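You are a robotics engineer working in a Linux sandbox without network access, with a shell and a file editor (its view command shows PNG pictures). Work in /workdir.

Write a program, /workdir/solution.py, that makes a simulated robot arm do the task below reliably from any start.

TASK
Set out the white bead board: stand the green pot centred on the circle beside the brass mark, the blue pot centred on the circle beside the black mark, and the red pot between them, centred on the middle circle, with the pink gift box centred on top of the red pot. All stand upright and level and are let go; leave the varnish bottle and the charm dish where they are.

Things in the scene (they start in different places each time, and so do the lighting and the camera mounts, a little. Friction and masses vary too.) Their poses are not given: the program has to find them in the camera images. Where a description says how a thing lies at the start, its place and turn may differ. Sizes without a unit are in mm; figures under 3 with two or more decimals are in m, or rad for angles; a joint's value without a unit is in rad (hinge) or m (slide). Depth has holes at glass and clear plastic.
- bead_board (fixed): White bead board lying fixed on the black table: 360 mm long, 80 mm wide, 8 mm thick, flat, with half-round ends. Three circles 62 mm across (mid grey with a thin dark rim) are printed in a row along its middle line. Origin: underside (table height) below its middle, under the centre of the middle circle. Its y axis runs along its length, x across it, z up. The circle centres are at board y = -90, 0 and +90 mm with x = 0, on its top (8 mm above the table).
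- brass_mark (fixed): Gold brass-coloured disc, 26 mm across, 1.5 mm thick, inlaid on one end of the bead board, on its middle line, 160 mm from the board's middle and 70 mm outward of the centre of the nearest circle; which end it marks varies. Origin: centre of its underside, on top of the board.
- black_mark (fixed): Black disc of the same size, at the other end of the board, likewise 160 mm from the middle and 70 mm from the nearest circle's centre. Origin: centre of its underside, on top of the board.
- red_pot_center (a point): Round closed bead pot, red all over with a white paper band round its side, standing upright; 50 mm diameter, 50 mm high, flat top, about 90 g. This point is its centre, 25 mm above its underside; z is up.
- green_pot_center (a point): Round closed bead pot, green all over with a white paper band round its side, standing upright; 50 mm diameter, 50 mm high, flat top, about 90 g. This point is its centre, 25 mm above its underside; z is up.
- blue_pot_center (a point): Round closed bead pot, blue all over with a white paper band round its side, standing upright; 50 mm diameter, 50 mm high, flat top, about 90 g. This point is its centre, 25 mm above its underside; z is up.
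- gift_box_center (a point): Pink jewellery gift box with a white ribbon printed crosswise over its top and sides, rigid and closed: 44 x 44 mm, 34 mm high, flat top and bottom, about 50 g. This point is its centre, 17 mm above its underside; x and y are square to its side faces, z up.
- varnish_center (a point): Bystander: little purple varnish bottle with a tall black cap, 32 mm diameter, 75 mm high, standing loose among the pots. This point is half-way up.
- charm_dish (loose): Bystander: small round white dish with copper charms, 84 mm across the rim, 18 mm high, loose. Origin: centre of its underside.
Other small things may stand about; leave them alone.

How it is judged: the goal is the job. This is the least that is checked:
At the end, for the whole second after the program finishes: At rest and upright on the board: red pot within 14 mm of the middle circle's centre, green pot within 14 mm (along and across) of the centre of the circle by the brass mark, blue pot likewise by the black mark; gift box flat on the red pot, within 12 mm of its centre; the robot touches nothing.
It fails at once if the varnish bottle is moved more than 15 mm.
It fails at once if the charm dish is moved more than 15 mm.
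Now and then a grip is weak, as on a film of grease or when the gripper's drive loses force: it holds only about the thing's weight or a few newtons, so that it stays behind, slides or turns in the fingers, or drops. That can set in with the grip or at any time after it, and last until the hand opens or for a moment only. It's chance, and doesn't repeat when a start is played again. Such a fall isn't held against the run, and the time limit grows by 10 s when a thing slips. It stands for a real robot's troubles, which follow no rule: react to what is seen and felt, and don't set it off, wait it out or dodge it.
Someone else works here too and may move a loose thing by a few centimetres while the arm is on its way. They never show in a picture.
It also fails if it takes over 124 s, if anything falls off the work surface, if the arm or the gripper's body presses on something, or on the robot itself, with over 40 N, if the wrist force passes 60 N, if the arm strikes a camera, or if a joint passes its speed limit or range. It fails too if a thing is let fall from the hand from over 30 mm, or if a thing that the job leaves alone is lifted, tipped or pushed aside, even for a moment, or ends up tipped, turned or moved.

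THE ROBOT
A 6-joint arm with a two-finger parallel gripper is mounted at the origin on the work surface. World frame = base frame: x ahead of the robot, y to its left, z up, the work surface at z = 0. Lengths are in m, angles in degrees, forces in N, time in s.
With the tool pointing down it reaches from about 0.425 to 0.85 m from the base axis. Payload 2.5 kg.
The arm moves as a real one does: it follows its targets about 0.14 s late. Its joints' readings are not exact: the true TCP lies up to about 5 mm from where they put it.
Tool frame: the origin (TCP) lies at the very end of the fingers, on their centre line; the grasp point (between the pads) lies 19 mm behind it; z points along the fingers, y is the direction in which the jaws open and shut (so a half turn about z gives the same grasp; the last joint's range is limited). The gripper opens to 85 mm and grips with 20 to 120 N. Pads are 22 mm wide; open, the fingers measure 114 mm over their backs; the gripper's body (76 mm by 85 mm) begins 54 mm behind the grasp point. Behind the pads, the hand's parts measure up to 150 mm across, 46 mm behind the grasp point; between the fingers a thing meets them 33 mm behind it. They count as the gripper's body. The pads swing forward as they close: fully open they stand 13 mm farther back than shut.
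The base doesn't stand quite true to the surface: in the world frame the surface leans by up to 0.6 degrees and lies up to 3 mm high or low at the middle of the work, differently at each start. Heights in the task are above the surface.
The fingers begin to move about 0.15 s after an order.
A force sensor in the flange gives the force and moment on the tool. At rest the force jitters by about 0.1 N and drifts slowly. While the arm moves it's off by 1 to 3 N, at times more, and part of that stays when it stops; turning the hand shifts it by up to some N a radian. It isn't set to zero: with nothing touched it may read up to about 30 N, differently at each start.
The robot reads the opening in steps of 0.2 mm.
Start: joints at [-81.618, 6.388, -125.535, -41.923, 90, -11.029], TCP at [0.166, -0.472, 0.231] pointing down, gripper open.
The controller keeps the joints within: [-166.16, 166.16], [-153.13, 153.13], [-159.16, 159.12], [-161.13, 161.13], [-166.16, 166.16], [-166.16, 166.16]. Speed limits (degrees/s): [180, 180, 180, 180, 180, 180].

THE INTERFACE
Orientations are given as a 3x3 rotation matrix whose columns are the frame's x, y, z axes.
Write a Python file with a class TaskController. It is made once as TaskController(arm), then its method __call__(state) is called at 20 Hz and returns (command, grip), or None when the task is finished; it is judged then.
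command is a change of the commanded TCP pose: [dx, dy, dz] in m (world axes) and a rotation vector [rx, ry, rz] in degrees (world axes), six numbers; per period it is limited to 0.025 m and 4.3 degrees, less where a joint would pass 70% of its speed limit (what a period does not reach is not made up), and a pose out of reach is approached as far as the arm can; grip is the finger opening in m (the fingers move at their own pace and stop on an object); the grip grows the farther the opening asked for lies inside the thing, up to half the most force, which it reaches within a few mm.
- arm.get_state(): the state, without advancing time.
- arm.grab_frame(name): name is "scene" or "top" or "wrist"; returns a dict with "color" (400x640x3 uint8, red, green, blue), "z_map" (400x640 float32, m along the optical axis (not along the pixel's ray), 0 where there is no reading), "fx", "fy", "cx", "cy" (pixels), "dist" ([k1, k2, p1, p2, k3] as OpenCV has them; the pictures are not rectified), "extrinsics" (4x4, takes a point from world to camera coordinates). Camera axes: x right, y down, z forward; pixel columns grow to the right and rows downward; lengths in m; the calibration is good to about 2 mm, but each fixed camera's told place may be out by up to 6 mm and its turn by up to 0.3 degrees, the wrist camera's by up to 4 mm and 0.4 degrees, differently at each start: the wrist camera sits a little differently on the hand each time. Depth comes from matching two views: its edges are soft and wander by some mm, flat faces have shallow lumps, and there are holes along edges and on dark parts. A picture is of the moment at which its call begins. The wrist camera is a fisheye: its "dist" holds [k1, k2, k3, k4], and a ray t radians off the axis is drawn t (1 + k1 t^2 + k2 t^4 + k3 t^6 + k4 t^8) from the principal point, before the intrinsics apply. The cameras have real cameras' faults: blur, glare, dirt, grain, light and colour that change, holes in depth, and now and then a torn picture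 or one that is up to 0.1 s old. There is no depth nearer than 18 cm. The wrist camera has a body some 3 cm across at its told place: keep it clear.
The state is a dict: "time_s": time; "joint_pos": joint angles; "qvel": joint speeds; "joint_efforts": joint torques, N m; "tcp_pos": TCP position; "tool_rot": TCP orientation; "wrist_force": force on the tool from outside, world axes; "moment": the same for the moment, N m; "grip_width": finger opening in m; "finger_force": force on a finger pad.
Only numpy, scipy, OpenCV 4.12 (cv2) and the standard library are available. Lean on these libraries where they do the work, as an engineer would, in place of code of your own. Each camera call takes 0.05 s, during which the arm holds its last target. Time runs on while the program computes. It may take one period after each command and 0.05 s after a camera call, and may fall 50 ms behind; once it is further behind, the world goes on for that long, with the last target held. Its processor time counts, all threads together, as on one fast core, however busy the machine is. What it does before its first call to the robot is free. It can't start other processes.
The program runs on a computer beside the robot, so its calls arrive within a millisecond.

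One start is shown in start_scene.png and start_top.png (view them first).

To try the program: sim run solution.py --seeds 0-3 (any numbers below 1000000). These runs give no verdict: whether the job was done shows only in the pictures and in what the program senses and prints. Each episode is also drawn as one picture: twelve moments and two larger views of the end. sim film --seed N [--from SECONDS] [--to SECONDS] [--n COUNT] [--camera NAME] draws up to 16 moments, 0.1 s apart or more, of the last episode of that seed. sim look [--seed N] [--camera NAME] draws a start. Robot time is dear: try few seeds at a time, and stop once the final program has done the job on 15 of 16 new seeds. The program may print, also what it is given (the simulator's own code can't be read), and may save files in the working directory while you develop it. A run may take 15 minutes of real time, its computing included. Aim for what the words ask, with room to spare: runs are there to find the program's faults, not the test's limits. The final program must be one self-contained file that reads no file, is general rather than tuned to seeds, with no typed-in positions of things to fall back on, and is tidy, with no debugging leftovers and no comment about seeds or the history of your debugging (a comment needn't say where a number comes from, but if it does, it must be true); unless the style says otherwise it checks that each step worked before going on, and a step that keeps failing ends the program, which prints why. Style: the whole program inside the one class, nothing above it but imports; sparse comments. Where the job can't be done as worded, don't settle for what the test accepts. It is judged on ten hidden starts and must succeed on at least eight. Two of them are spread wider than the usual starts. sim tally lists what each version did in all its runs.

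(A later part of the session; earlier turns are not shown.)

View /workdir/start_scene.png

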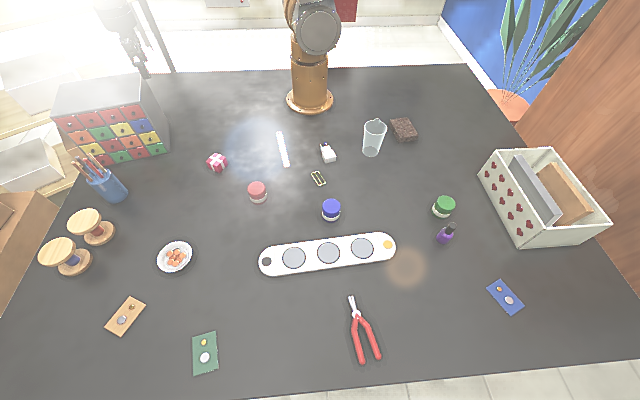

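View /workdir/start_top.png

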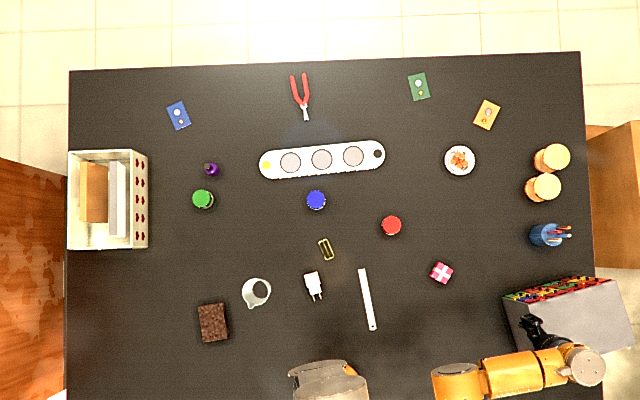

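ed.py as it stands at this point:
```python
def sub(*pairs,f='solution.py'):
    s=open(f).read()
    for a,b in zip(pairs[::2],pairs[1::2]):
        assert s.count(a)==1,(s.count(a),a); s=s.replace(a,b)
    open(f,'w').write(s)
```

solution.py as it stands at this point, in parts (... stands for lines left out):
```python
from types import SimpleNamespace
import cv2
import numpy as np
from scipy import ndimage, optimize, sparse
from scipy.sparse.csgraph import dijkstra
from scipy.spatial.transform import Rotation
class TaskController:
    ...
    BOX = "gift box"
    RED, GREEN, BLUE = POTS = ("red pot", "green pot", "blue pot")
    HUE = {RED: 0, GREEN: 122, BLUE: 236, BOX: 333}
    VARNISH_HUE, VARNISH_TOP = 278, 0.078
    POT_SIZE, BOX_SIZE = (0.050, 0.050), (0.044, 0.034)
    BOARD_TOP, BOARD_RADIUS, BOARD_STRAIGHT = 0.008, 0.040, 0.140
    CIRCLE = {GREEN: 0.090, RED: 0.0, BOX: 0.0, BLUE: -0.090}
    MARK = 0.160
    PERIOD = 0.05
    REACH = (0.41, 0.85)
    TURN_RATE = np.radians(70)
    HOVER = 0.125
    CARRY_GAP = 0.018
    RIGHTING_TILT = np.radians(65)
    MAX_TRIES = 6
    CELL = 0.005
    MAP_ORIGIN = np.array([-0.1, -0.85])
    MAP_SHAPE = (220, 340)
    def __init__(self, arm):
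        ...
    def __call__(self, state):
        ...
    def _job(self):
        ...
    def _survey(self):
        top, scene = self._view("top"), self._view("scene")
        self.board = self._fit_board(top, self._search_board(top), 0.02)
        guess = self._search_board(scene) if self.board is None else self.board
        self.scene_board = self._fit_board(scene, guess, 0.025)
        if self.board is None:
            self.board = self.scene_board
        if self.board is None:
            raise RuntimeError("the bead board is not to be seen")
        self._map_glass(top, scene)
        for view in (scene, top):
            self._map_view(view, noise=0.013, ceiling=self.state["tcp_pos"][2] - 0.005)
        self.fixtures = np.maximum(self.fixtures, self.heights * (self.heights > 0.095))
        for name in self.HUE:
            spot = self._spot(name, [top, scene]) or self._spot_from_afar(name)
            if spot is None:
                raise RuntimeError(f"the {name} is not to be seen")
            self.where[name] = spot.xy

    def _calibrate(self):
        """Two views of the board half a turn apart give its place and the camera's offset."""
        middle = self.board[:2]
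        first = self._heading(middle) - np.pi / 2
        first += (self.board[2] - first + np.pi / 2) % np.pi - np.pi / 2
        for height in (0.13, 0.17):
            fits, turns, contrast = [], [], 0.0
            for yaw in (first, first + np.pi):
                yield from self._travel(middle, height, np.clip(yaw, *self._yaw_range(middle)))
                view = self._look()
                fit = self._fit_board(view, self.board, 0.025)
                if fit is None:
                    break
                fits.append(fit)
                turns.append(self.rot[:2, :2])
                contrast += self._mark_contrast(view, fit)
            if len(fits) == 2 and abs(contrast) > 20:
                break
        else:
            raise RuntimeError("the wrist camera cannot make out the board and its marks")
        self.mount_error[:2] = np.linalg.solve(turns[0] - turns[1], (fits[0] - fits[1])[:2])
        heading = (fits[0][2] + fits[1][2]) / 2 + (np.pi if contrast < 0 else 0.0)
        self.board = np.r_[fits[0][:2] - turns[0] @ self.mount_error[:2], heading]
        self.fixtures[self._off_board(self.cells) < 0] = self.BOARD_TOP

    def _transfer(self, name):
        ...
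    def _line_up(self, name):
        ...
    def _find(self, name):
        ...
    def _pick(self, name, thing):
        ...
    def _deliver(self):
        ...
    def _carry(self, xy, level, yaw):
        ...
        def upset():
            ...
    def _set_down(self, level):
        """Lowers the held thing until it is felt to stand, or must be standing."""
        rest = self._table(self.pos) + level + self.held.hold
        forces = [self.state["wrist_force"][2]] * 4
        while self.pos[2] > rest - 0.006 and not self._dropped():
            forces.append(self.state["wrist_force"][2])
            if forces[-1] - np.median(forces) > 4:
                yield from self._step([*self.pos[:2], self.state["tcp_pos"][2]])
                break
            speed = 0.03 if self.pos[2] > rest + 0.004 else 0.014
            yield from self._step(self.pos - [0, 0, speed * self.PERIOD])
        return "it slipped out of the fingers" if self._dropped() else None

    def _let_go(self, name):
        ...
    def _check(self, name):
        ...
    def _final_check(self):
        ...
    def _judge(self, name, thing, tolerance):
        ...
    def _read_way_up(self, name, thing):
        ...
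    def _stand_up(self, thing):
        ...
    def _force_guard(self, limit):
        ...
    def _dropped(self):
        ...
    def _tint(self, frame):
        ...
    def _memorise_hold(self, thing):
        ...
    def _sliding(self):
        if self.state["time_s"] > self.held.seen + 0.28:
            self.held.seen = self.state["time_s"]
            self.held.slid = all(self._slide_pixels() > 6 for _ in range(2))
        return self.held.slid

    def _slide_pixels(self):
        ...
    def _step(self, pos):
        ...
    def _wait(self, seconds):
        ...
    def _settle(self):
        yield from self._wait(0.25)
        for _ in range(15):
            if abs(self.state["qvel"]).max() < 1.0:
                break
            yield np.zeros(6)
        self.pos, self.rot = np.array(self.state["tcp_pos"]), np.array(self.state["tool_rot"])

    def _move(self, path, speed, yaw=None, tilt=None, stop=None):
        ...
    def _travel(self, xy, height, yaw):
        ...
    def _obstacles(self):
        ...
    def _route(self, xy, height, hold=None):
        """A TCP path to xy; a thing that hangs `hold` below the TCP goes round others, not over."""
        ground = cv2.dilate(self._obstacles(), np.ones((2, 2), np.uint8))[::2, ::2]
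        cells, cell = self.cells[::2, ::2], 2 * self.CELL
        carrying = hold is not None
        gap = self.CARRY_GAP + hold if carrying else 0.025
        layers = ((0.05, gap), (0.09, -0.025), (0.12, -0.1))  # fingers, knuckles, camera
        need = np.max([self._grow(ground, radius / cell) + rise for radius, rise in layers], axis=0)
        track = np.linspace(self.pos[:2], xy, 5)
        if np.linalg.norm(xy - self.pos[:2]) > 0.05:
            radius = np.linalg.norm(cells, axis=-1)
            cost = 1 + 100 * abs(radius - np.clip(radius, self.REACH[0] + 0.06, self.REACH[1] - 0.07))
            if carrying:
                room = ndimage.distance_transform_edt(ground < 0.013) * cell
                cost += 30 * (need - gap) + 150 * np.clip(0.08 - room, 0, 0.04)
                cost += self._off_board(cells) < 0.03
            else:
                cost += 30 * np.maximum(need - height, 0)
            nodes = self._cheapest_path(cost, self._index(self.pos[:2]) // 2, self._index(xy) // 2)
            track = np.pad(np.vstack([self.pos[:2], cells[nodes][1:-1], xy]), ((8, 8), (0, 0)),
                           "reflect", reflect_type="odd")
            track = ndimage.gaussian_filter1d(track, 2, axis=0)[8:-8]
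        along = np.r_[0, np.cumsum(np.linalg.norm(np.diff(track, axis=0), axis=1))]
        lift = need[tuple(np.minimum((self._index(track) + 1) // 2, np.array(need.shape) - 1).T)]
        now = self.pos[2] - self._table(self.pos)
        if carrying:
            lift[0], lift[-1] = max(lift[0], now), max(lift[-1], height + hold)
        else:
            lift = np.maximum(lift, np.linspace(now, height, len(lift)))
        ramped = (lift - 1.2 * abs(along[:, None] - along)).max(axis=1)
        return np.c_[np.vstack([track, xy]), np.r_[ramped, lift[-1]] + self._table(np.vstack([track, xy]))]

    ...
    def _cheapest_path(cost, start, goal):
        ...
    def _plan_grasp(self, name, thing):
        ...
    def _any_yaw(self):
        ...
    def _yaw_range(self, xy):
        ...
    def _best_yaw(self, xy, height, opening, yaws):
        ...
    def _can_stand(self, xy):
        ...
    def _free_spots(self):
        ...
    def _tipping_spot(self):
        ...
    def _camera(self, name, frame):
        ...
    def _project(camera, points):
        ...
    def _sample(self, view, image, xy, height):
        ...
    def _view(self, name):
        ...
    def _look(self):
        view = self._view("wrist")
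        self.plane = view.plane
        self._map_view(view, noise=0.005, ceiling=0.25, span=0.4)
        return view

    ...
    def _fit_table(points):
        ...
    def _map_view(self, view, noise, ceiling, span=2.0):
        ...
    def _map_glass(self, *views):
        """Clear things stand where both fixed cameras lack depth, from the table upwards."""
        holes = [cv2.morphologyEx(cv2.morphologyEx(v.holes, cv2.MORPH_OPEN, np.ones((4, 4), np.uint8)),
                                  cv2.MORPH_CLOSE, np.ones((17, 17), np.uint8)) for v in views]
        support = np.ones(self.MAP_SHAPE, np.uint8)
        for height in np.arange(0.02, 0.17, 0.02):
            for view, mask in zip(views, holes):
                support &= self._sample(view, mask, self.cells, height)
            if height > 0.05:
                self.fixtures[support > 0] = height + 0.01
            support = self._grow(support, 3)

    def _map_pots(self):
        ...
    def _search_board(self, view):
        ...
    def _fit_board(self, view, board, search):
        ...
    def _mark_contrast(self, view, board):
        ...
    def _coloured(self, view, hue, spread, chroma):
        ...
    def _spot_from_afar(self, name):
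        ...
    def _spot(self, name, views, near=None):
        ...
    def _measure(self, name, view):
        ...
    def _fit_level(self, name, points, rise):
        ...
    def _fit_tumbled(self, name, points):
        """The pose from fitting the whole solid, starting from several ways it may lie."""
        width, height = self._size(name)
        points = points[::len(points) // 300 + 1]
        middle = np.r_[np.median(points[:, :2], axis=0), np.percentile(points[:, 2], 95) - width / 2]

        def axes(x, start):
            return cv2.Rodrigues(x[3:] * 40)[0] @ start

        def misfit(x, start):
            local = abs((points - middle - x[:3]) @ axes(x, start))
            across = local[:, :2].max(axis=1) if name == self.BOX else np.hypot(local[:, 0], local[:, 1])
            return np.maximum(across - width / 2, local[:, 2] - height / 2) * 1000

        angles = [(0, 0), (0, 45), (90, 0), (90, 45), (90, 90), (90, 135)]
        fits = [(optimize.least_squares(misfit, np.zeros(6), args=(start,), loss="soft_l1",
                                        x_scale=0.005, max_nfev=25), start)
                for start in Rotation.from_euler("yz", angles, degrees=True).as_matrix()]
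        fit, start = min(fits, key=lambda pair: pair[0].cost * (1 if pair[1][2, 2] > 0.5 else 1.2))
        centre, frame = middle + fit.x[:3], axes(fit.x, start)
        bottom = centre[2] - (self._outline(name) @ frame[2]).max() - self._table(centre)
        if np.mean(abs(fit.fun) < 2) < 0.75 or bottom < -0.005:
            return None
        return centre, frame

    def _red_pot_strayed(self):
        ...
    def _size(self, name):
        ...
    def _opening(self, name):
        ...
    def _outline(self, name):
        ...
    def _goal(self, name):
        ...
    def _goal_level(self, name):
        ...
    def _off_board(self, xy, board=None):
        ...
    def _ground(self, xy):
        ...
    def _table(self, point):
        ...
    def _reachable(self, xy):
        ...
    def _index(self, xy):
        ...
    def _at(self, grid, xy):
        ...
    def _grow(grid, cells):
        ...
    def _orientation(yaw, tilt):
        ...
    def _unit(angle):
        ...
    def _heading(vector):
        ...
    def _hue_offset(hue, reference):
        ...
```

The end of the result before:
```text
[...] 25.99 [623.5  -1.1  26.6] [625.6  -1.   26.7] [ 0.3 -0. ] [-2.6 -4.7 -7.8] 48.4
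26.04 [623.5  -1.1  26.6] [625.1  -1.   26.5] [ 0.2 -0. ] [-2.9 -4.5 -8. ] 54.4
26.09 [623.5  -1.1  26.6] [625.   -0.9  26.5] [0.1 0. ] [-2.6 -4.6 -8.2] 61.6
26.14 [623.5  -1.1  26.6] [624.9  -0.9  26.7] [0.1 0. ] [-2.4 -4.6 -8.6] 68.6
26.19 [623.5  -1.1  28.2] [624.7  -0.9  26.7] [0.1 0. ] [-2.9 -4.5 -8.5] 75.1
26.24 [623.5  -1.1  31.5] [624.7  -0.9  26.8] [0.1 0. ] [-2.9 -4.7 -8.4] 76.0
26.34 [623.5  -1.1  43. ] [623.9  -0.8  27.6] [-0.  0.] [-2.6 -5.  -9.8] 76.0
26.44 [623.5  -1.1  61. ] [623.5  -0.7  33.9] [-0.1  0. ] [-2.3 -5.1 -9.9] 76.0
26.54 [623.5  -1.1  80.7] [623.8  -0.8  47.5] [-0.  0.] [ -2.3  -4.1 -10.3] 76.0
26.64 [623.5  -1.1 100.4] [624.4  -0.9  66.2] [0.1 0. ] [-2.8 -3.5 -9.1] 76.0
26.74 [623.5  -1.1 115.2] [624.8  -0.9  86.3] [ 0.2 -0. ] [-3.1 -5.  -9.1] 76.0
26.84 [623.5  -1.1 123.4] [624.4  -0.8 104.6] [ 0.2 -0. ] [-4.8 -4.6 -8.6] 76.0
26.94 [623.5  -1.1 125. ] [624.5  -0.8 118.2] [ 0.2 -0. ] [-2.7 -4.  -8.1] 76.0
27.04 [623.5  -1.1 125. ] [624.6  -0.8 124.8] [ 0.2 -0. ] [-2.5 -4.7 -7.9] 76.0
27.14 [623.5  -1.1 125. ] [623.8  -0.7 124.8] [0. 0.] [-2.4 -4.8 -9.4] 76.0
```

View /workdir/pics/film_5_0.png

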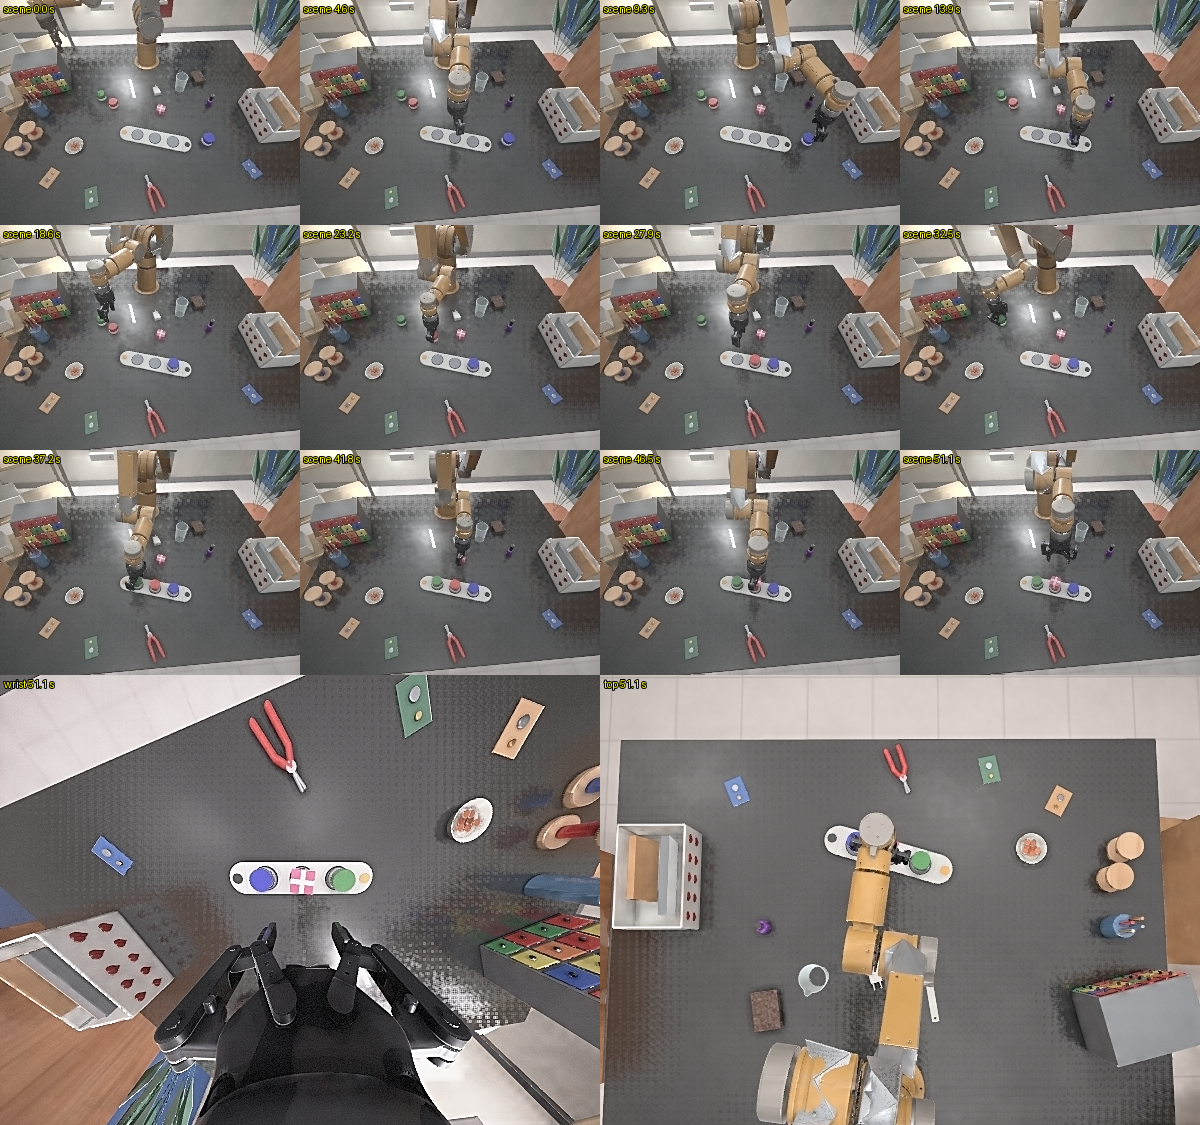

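```bash
cd /workdir; python3 - <<'E'
from ed import sub
sub('''                yield from self._step([*self.pos[:2], self.state["tcp_pos"][2]])
                break
            speed = 0.03 if self.pos[2] > rest + 0.004 else 0.014
''','''                # Pressing flexes the arm outwards: ease off, so that it springs back.
                touch = np.r_[self.pos[:2], self.state["tcp_pos"][2]]
                yield from self._step(touch + [0, 0, 0.0015])
                yield from self._wait(0.4)
                yield from self._step(touch)
                break
            speed = 0.03 if self.pos[2] > rest + 0.004 else 0.01
''','''        yield from self._wait(0.25)
        for _ in range(15)''','''        yield from self._wait(0.35)
        for _ in range(15)''','''        self.pos, self.rot = np.array(self.state["tcp_pos"]), np.array(self.state["tool_rot"])
''','''        pos, rot = np.array(self.state["tcp_pos"]), np.array(self.state["tool_rot"])
        if self.pos is None or np.linalg.norm(pos - self.pos) > 0.003 or abs(rot - self.rot).max() > 0.015:
            self.pos, self.rot = pos, rot
''')
E
cat solution.py dbg_tail.py > dbg.py; time sim run dbg.py --seeds 2-7
```

```text
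seed 2: ran (56.6 s, 0.5 s of it while the program computed)
  peaks (forces smoothed over 0.04 s; joint_speed as a share of its limit): {'wrist_N': 8.56, 'joint_speed': 0.49}; upsets: ['red_pot was moved 19 mm at 18.4 s']
  printed:
    7.5 board [ 591.5   87.7 1313.8] top [ 595.2   90.6 1325.7] mount [-2.4  0.8  0. ]
    9.4 pick blue pot [470.7 103.4  26.1] yaw 76 room 30
    15.7   release h 9.2 ff 62 
    17.2   judge blue pot [-0.   0.4] vs seen board [-1.   0.5]
    19.5 pick green pot [480.1 226.3  27.3] yaw 76 room 30
    25.9   release h 9.2 ff 62 
    27.4   judge green pot [ 0.4 -0.2] vs seen board [ 1.3 -1. ]
    29.6   moved red pot [ 20.2 -12. ]
    30.3 pick red pot [422.6 331.5  27.9] yaw -20 room 30
    37.8   release h 9.5 ff 62 
    39.3   judge red pot [0.5 1. ] vs seen board [0.6 1.2]
    42.7 pick gift box [ 424.9 -246.2   15.9] yaw -120 room 30
    51.3   release h 61.1 ff 65 
    52.7   judge gift box [-0.2 -0.6] vs seen board [0.4 0.3]
    55.0   judge green pot [ 1.5 -2.5] vs seen board [ 1.3 -2. ]
    55.0   judge blue pot [0.1 0.1] vs seen board [-0.2  0.7]
    55.0   judge gift box [ 0.9 -0.5] vs seen board [1.1 1. ]
    The board is set out.
    data/r217142767.pkl
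seed 3: ran (54.09 s, 0.49 s of it while the program computed)
  peaks (forces smoothed over 0.04 s; joint_speed as a share of its limit): {'wrist_N': 6.85, 'joint_speed': 0.47}; upsets: ['red_pot was moved 25 mm at 2.3 s']
  printed:
    7.2 board [ 634.9 -107.3 1610.5] top [ 632.2 -108.7 1620.3] mount [ 0.8 -0.4  0. ]
    8.4   moved red pot [-13.1  18.1]
    9.8 pick red pot [ 519.7 -158.6   25.9] yaw 81 room 30
    15.9   release h 10.2 ff 62 
    17.4   judge red pot [ 0.9 -0.1] vs seen board [ 0.9 -0.1]
    19.6 pick blue pot [ 506.2 -280.5   25.7] yaw 75 room 30
    25.9   release h 10.2 ff 62 
    27.4   judge blue pot [ 0.9 -0.2] vs seen board [ 0.4 -0.1]
    29.8 pick green pot [488.6  71.   26.3] yaw 75 room 30
    36.3   release h 9.6 ff 62 
    37.8   judge green pot [ 0.6 -0.2] vs seen board [ 1.1 -0.6]
    41.1 pick gift box [574.  320.1  20.5] yaw 37 room 30
    49.7   release h 61.6 ff 65 
    51.2   judge gift box [ 0.3 -0.9] vs seen board [ 1.2 -0.9]
    52.5   judge green pot [ 1.1 -2.4] vs seen board [ 1.1 -2.1]
    52.5   judge blue pot [ 0.5 -0.2] vs seen board [0.4 0.1]
    52.5   judge gift box [-0.1 -1.3] vs seen board [ 0.7 -1.1]
    The board is set out.
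    data/r217135059.pkl
seed 4: ran (70.88 s, 0.43 s of it while the program computed)
  peaks (forces smoothed over 0.04 s; joint_speed as a share of its limit): {'wrist_N': 10.91, 'joint_speed': 0.53}
  printed:
    7.3 board [ 655.7  -94.4 4455.1] top [ 648.7  -92.7 1314.2] mount [ 1.2 -0.3  0. ]
    9.5 pick blue pot [ 478.6 -275.9   27.1] yaw 69 room 30
    13.1   release h 52.2 ff 0 
    blue pot: it slipped out of the fingers
    18.0 pick blue pot [ 479.5 -276.    27.1] yaw 69 room 30
    27.1   release h 13.0 ff 62 
    28.6   judge blue pot [ 0.5 -0.3] vs seen board [ 0.7 -0.7]
    31.1 pick red pot [645.5 324.8  26.3] yaw 69 room 30
    39.6   release h 12.1 ff 62 
    41.1   judge red pot [ 0.5 -0.9] vs seen board [ 0.4 -1. ]
    44.7 pick green pot [568.  436.5  26.5] yaw -87 room 30
    54.9   release h 21.2 ff 62 [6, 6, 5, 5, 5, 5, 5, 5, 5, 5, 6, 6, 5, 5, 5, 5, 5, 5]
    56.3   judge green pot [1. 0.] vs seen board [1.  0.3]
    58.7 pick gift box [ 504. -197.   19.] yaw -114 room 30
    65.6   release h 61.2 ff 65 
    67.1   judge gift box [ 1.  -0.8] vs seen board [ 1.4 -2. ]
    69.3   judge green pot [1.5 1.6] vs seen board [1.5 1.7]
    69.3   judge blue pot [ 1.  -2.6] vs seen board [ 1.  -2.5]
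    69.3   judge gift box [ 1.2 -0.8] vs seen board [ 1.8 -1.5]
    The board is set out.
    data/r217176666.pkl
seed 5: ran (59.88 s, 0.48 s of it while the program computed)
  peaks (forces smoothed over 0.04 s; joint_speed as a share of its limit): {'wrist_N': 7.94, 'joint_speed': 0.45}
  printed:
    7.3 board [ 642.7  -32.3 1430.2] top [ 637.7  -29.4 1439.2] mount [3.7 0.9 0. ]
    9.5 pick red pot [ 446.5 -155.7   21.7] yaw 82 room 30
    16.4   release h 11.8 ff 62 
    17.9   judge red pot [ 1.1 -0.3] vs seen board [ 1.1 -0.4]
    20.8 pick green pot [ 543.1 -328.5   21. ] yaw 34 room 30
    29.6   release h 13.6 ff 62 
    31.1   judge green pot [ 0.6 -0.8] vs seen board [ 1.7 -1.1]
    34.7 pick blue pot [418.5 431.9  27.3] yaw 94 room 26
    45.2   release h 13.2 ff 62 
    46.7   judge blue pot [ 1.1 -0.2] vs seen board [0.3 0.2]
    49.8 pick gift box [541.5  18.9  15.7] yaw -15 room 30
    56.0   release h 61.8 ff 65 
    57.5   judge gift box [0.2 0.6] vs seen board [1.9 0.2]
    58.3   judge green pot [ 1.1 -1.9] vs seen board [ 1.6 -1.5]
    58.3   judge blue pot [ 0.3 -0. ] vs seen board [0.9 0.4]
    58.3   judge gift box [ 0.4 -0.4] vs seen board [ 2.  -0.2]
    The board is set out.
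    data/r217149795.pkl
seed 6: ran (58.56 s, 0.41 s of it while the program computed)
  peaks (forces smoothed over 0.04 s; joint_speed as a share of its limit): {'wrist_N': 6.25, 'joint_speed': 0.38}
  printed:
    7.3 board [ 657.2  -91.2 1487.3] top [ 652.7  -90.9 1498.4] mount [0.2 0.8 0. ]
    9.3 pick green pot [546.3  46.4  31.8] yaw 86 room 30
    15.5   release h 11.7 ff 62 
    17.0   judge green pot [ 0.3 -0.2] vs seen board [ 0.6 -0.9]
    19.7 pick red pot [ 394.9 -296.2   32. ] yaw 62 room 30
    27.1   release h 13.4 ff 62 
    28.6   judge red pot [ 1.1 -0.4] vs seen board [ 1.  -0.6]
    31.1 pick blue pot [535.  217.9  32.2] yaw 62 room 30
    39.6   release h 12.1 ff 62 
    41.0   judge blue pot [ 1.1 -0.9] vs seen board [ 0.7 -0.8]
    44.8 pick gift box [582.6 304.7  24.4] yaw 102 room 30
    53.4   release h 61.4 ff 64 
    54.8   judge gift box [ 0.5 -0.3] vs seen board [ 1.6 -0.7]
    57.0   judge green pot [ 1.1 -2.4] vs seen board [ 1.  -2.3]
    57.0   judge blue pot [ 0.9 -1. ] vs seen board [ 0.7 -0.9]
    57.0   judge gift box [ 1.  -1.5] vs seen board [ 1.9 -1.8]
    The board is set out.
    data/r217225851.pkl
seed 7: ran (61.47 s, 0.42 s of it while the program computed)
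  peaks (forces smoothed over 0.04 s; joint_speed as a share of its limit): {'wrist_N': 8.35, 'joint_speed': 0.42}
  printed:
    7.3 board [ 556.9   31.4 4542.1] top [ 553.1   31.5 1408.7] mount [ 0.4 -1.   0. ]
    9.5 pick green pot [463.3 212.3  32.1] yaw 69 room 30
    17.2   release h 4.4 ff 13 
    18.7   judge green pot [ 0.3 -0.4] vs seen board [0.2 0.2]
    23.9 pick blue pot [536.2 436.4  34.7] yaw -87 room 30
    32.0   release h 13.9 ff 62 
    33.5   judge blue pot [-0.1 -0.1] vs seen board [-0.  -0.7]
    37.2 pick red pot [ 496.8 -450.4   27.4] yaw -87 room 30
    46.6   release h 12.2 ff 62 
    48.1   judge red pot [-0.1  0.7] vs seen board [-0.2  0.8]
    51.2 pick gift box [440.2 -19.4  21.9] yaw 15 room 30
    57.3   release h 62.3 ff 65 
    58.7   judge gift box [ 0.5 -1.1] vs seen board [-0.1 -0.3]
    59.9   judge green pot [0.7 0. ] vs seen board [0.8 0.2]
    59.9   judge blue pot [ 0.2 -0.9] vs seen board [ 0.2 -0.7]
    59.9   judge gift box [-0.  -1.4] vs seen board [-0.1 -0.5]
    The board is set out.
    data/r217236527.pkl
seed 2 drawn, picture: /workdir/pics/film_11_2.png
seed 3 drawn, picture: /workdir/pics/film_11_3.png
seed 4 drawn, picture: /workdir/pics/film_11_4.png
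seed 5 drawn, picture: /workdir/pics/film_11_5.png
seed 6 drawn, picture: /workdir/pics/film_11_6.png
seed 7 drawn, picture: /workdir/pics/film_11_7.png
6 run

real	3m14.561s
user	0m0.030s
sys	0m0.007s
```

```bash
cd /workdir; cat > routes.py <<'E'
import pickle,sys,cv2,numpy as np
M=[]
for f in sys.argv[1:]:
    r=pickle.load(open(f,'rb'));R=[x for x in r['routes'] if x[2]]
    g=np.maximum(R[0][1],R[-1][1]);im=cv2.resize(cv2.applyColorMap(np.clip(g[::-1,::-1]*2550,0,255).astype('u1'),2),None,fx=3,fy=3,interpolation=0)
    for p,_,_ in R:
        q=np.c_[339.5-(p[:,1]+.85)/.005,219.5-(p[:,0]+.1)/.005]*3
        cv2.polylines(im,[q.astype('i4')],False,(255,255,255))
        for i in range(0,len(q),9): cv2.putText(im,'%d'%(p[i,2]*1e3),tuple(q[i].astype(int).tolist()),0,.4,(255,255,255))
    M.append(im[100:560,50:970])
if len(M)%2:M.append(M[0]*0)
cv2.imwrite('m.png',np.vstack([np.hstack(M[i:i+2]) for i in range(0,len(M),2)]))
E
python3 routes.py data/r217{142767,135059,176666,149795,225851,236527}.pkl; sim film --seed 4 --from 11 --to 18 --n 12 --camera wrist
```

View /workdir/m.png

```text
picture: /workdir/pics/part_0_4.png
```

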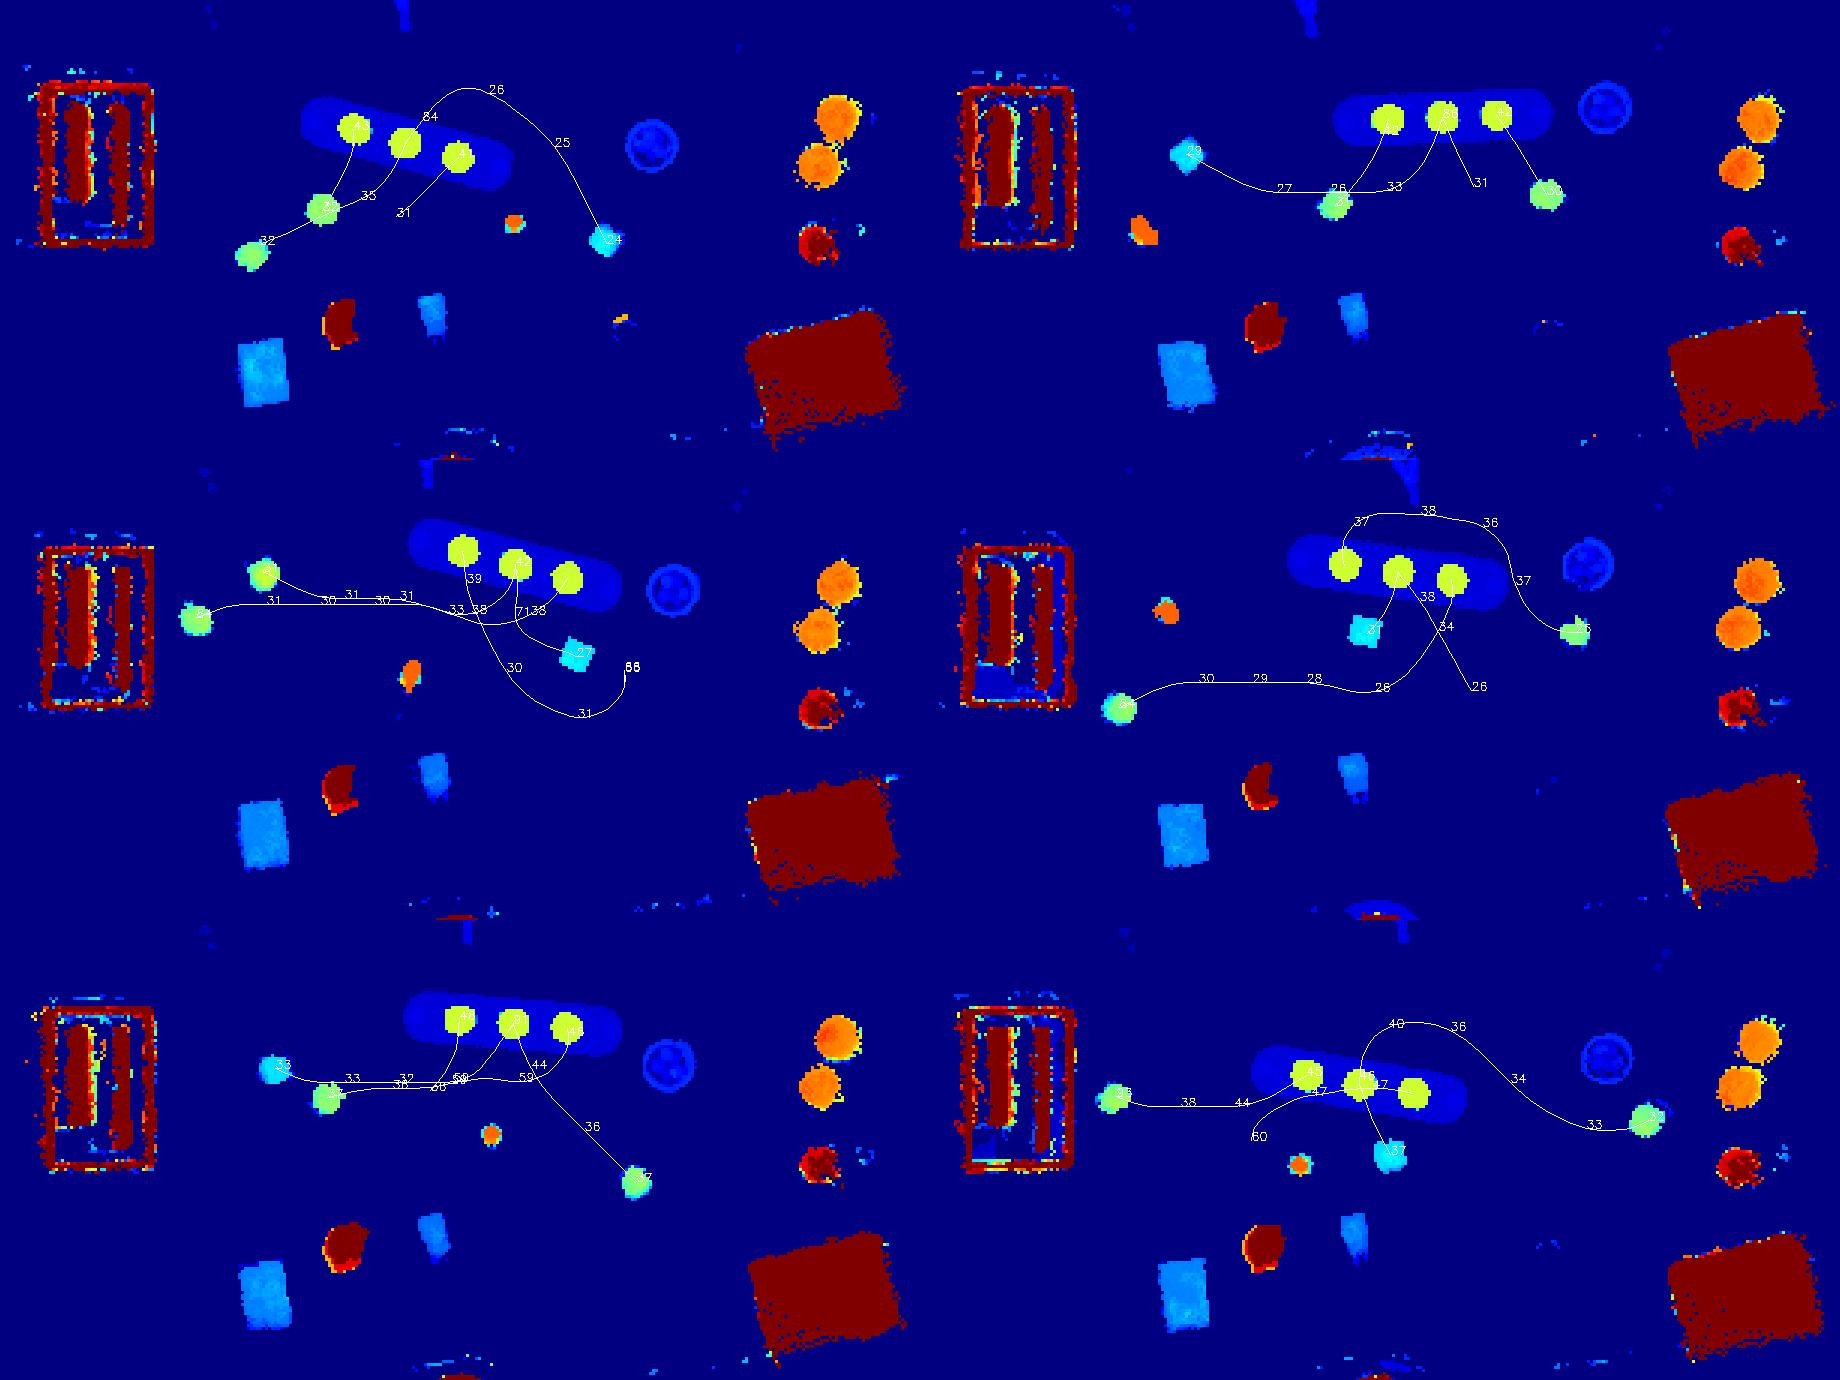

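```bash
cd /workdir; cat > gl.py <<'E'
import pickle,sys,cv2,numpy as np
from types import SimpleNamespace as N
from solution import TaskController as T
rows=[]
for f in sys.argv[1:]:
    V=pickle.load(open(f+'.v00','rb'));q={v[0]:list(v[2]) for v in V[:2]}
    c=T(N(grab_frame=lambda n:q[n].pop(0)));c.state=V[0][1];vs=[c._view('top'),c._view('scene')];c._map_glass(*vs);row=[]
    for P in([.28,-.29,.03],[.29,.18,.05]):
        for v,w in zip(vs,V):
            u,y=c._project(v,np.array(P)).astype(int);s=np.s_[y-30:y+30,u-30:u+30]
            row+=[w[2][0]['color'][s][...,::-1],np.dstack([v.holes[s]*255]*3)]
        i,j=c._index(np.array(P[:2]));row.append(cv2.resize(cv2.applyColorMap(np.clip(c.fixtures[i+15:i-15:-1,j+15:j-15:-1]*1500,0,255).astype('u1'),2),(60,60),interpolation=0))
    rows.append(np.hstack(row))
    n,l,st,ce=cv2.connectedComponentsWithStats((c.fixtures>0).astype('u1'))
    print(f,[(np.round(ce[k][::-1]*.005+c.MAP_ORIGIN,2).tolist(),int(st[k,4]),round(float(c.fixtures[l==k].max()),2)) for k in range(1,n)])
cv2.imwrite('m.png',cv2.resize(np.vstack(rows),None,fx=3,fy=3,interpolation=0))
E
python3 gl.py data/r217{142767,135059,176666,149795,225851,236527}.pkl
```

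View /workdir/m.png

```text
data/r217142767.pkl [([0.29, 0.2], 147, 0.17), ([0.3, -0.27], 9, 0.07)]
data/r217135059.pkl [([0.29, 0.19], 171, 0.17), ([0.3, -0.27], 1, 0.07)]
data/r217176666.pkl [([0.01, 0.75], 24, 0.17), ([0.28, 0.2], 143, 0.15)]
data/r217149795.pkl [([0.28, 0.2], 128, 0.15)]
data/r217225851.pkl [([0.29, 0.19], 189, 0.15)]
data/r217236527.pkl [([0.28, 0.19], 179, 0.15)]
```

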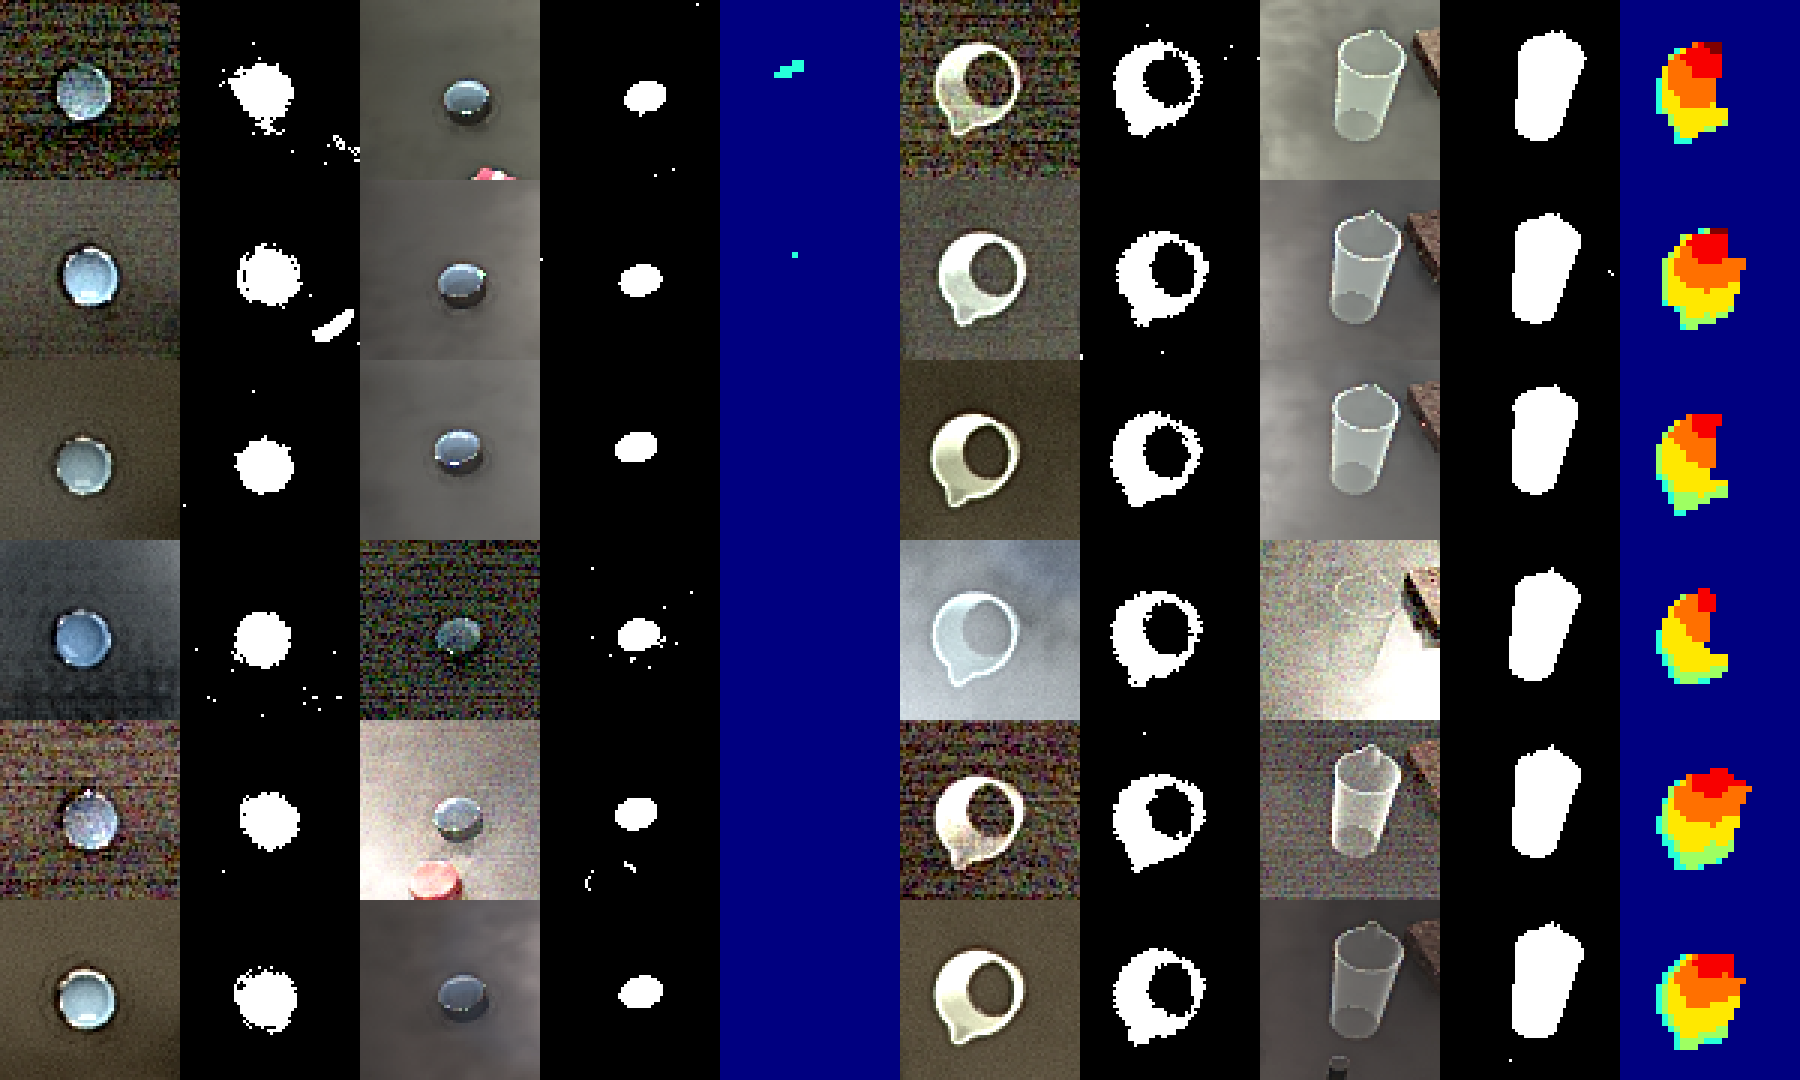

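```bash
cd /workdir; python3 - <<'E'
from ed import sub
sub('''        self._map_glass(top, scene)
''','','''        self.fixtures = np.maximum(self.fixtures, self.heights * (self.heights > 0.095))
''','''        self._map_glass(top, scene)
        self.fixtures = self.heights * (self.heights > 0.095)
''','''            if height > 0.05:
                self.fixtures[support > 0] = height + 0.01
''','''            self.heights = np.maximum(self.heights, self._grow(support, 1) * np.float32(height + 0.01))
''','''        self.plane = view.plane
''','','''            fits, turns, contrast = [], [], 0.0''','''            fits, turns, planes, contrast = [], [], [], 0.0''',
'''                turns.append(self.rot[:2, :2])
''','''                turns.append(self.rot[:2, :2])
                planes.append(view.plane)
''','''        self.mount_error[:2] = np''','''        self.plane = np.mean(planes, axis=0)
        self.mount_error[:2] = np''',
'its place and the camera\'s offset','its place, the table and the camera\'s offset',
'bottom < -0.005','bottom < -0.007',
'self._slide_pixels() > 6','self._slide_pixels() > 3',
'''        ground = cv2.dilate(self._obstacles(), np.ones((2, 2), np.uint8))[::2, ::2]
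        cells, cell = self.cells[::2, ::2], 2 * self.CELL
''','''        ground, cells = self._obstacles(), self.cells[::2, ::2]
''','''((0.05, gap), (0.09, -0.025), (0.12, -0.1))  # fingers, knuckles, camera
        need = np.max([self._grow(ground, radius / cell)''','''((0.048 if carrying else 0.065, gap), (0.088, -0.028), (0.115, -0.1))  # fingers, knuckles, camera
        need = np.max([self._grow(ground, radius / self.CELL)''',
'''                room = ndimage.distance_transform_edt(ground < 0.013) * cell
                cost += 30 * (need - gap) + 150 * np.clip(0.08 - room, 0, 0.04)
''','''                bare = ground < np.where(self._off_board(self.cells) < 0.015, 0.016, 0.006)
                room = ndimage.distance_transform_edt(bare)[::2, ::2] * self.CELL
                cost += 30 * (need[::2, ::2] - gap) + 150 * np.clip(0.085 - room, 0, 0.045)
''','np.maximum(need - height, 0)','np.maximum(need[::2, ::2] - height, 0)',
'need[tuple(np.minimum((self._index(track) + 1) // 2, np.array(need.shape) - 1).T)]','self._at(need, track)')
E
cat > tip_tail.py <<'E'

Dbg = TaskController
class TaskController(Dbg):
    def _calibrate(s):
        yield from super()._calibrate()
        name = VICTIM
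        t = yield from s._line_up(name)
        yield from s._pick(name,t)
        s.p('TIP', (yield from s._stand_up(t)))
        yield from s._let_go(name)
        for i in range(4):
            r = yield from s._transfer(name) if name!=s.BOX or i==0 else iter(())
            s.p('RES',r)
            if not r: break
        if name==s.BOX:
            t = yield from s._line_up(name); s.p('final up',t and t.axes[:,2])
        raise RuntimeError('test over')
    def _read_way_up(s,n,t):
        yield from super()._read_way_up(n,t); s.p('way up',s.up[n]*100)
    def _tipping_spot(s):
        r=super()._tipping_spot(); s.p('spot',r); return r
E
(cat solution.py dbg_tail.py tip_tail.py; echo 'VICTIM="green pot"') > tip1.py; (cat solution.py dbg_tail.py tip_tail.py; echo 'VICTIM="gift box"') > tip2.py; sim run tip1.py --seeds 8;  sim run tip2.py --seeds 9
```

```text
seed 8: ran (61.63 s, 0.47 s of it while the program computed)
  peaks (forces smoothed over 0.04 s; joint_speed as a share of its limit): {'wrist_N': 6.94, 'joint_speed': 0.39}; upsets: ['red_pot was moved 16 mm at 8.4 s']
  printed:
    7.5 board [ 599.9   53.7 4872.9] top [ 597.4   52.8 1742. ] mount [-0.4 -1.   0. ]
    10.6 pick green pot [558.4 424.   27.8] yaw 124 room 25
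    13.0 spot (array([0.5, 0.4]), np.float64(2.603341973110337))
    19.8 TIP it had fallen over and was turned
    19.8   release h 1.3 ff 62 
    25.4   tumbled green pot (array([508.7, 380.1,  28. ]), array([ 85.2, -52.3,  -0.5]))
    25.4   moved green pot [ 23.7 -14.9]
    26.5   tumbled green pot (array([508.6, 379.9,  27.9]), array([ 85.1, -52.5,  -0.4]))
    26.5 way up [ 85.1 -52.5  -0.4]
    27.9   tumbled green pot (array([509.1, 380.2,  27.7]), array([ 84.9, -52.9,   0.1]))
    30.8   tumbled green pot (array([509. , 380. ,  27.7]), array([ 85.4, -52. ,  -0.3]))
    30.8 pick green pot [509.  380.   27.7] yaw -31 room 14
    33.2 spot (array([0.5, 0.4]), np.float64(2.603341973110337))
    41.6   release h 2.7 ff 62 
    46.2 RES it had fallen over and was turned
    47.1   moved green pot [ 26.5 -14. ]
    48.2 way up [  0.   0. 100.]
    49.8 pick green pot [512.  381.2  28. ] yaw 113 room 30
    58.5   release h 12.1 ff 62 
    60.0   judge green pot [ 0.1 -0.5] vs seen board [-0.7 -0.4]
    60.0 RES None
    Stopped: test over
    data/r217713869.pkl
seed 8 drawn, picture: /workdir/pics/film_12_8.png
1 run
seed 9: ran (43.08 s, 0.53 s of it while the program computed)
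  peaks (forces smoothed over 0.04 s; joint_speed as a share of its limit): {'wrist_N': 14.94, 'joint_speed': 0.38}; upsets: ['red_pot was moved 22 mm at 30.8 s']
  printed:
    7.4 board [ 655.3  -27.9 4869.6] top [ 660.1  -23.3 1736.4] mount [1.5 1.5 0. ]
    10.7 pick gift box [442.7  96.8  19.1] yaw 37 room 30
    12.9 spot (array([0.5, 0.1]), np.float64(2.149766605325667))
    19.5 TIP it had fallen over and was turned
    19.5   release h -4.2 ff 12 
    24.9   tumbled gift box (array([480.4,  95.6,  29. ]), array([ -0.4,  -0.7, 100. ]))
    25.8   tumbled gift box (array([480.4,  95.8,  28.7]), array([  0.2,  -1.8, 100. ]))
    25.8 way up [  0.2  -1.8 100. ]
    26.7   tumbled gift box (array([483. ,  97.2,  28.9]), array([ -0. ,  -0.1, 100. ]))
    27.6   tumbled gift box (array([482.2,  96.8,  28.9]), array([ -0.,   0., 100.]))
    27.6 pick gift box [482.2  96.8  28.9] yaw 125 room 30
    34.1   release h 64.9 ff 64 
    35.5   tumbled gift box (array([429.1, 349.9,  73.8]), array([-58.5,  81.1,  -0.2]))
    35.5   judge gift box [-7.9  0.7] vs seen board None
    35.5 RES it does not stand level in its place
    35.5 RES None
    37.8   tumbled gift box (array([437. , 350. ,  73.7]), array([-62.8,  77.7,  -3.9]))
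    39.7   tumbled gift box (array([429.9, 349.9,  73.3]), array([-60.3,  79.6,  -4.6]))
    39.7 way up [ 60.3 -79.6   4.6]
    40.8   tumbled gift box (array([429.6, 348.2,  73.8]), array([-68.1,  73.1,  -3.8]))
    41.5   tumbled gift box (array([429.4, 348.6,  73.8]), array([ 64.3, -76.5,   4.4]))
    41.5 final up [ 0.6 -0.8  0. ]
    Stopped: test over
    data/r217784704.pkl
seed 9 drawn, picture: /workdir/pics/film_13_9.png
1 run
```

View /workdir/pics/film_12_8.png

View /workdir/pics/film_13_9.png

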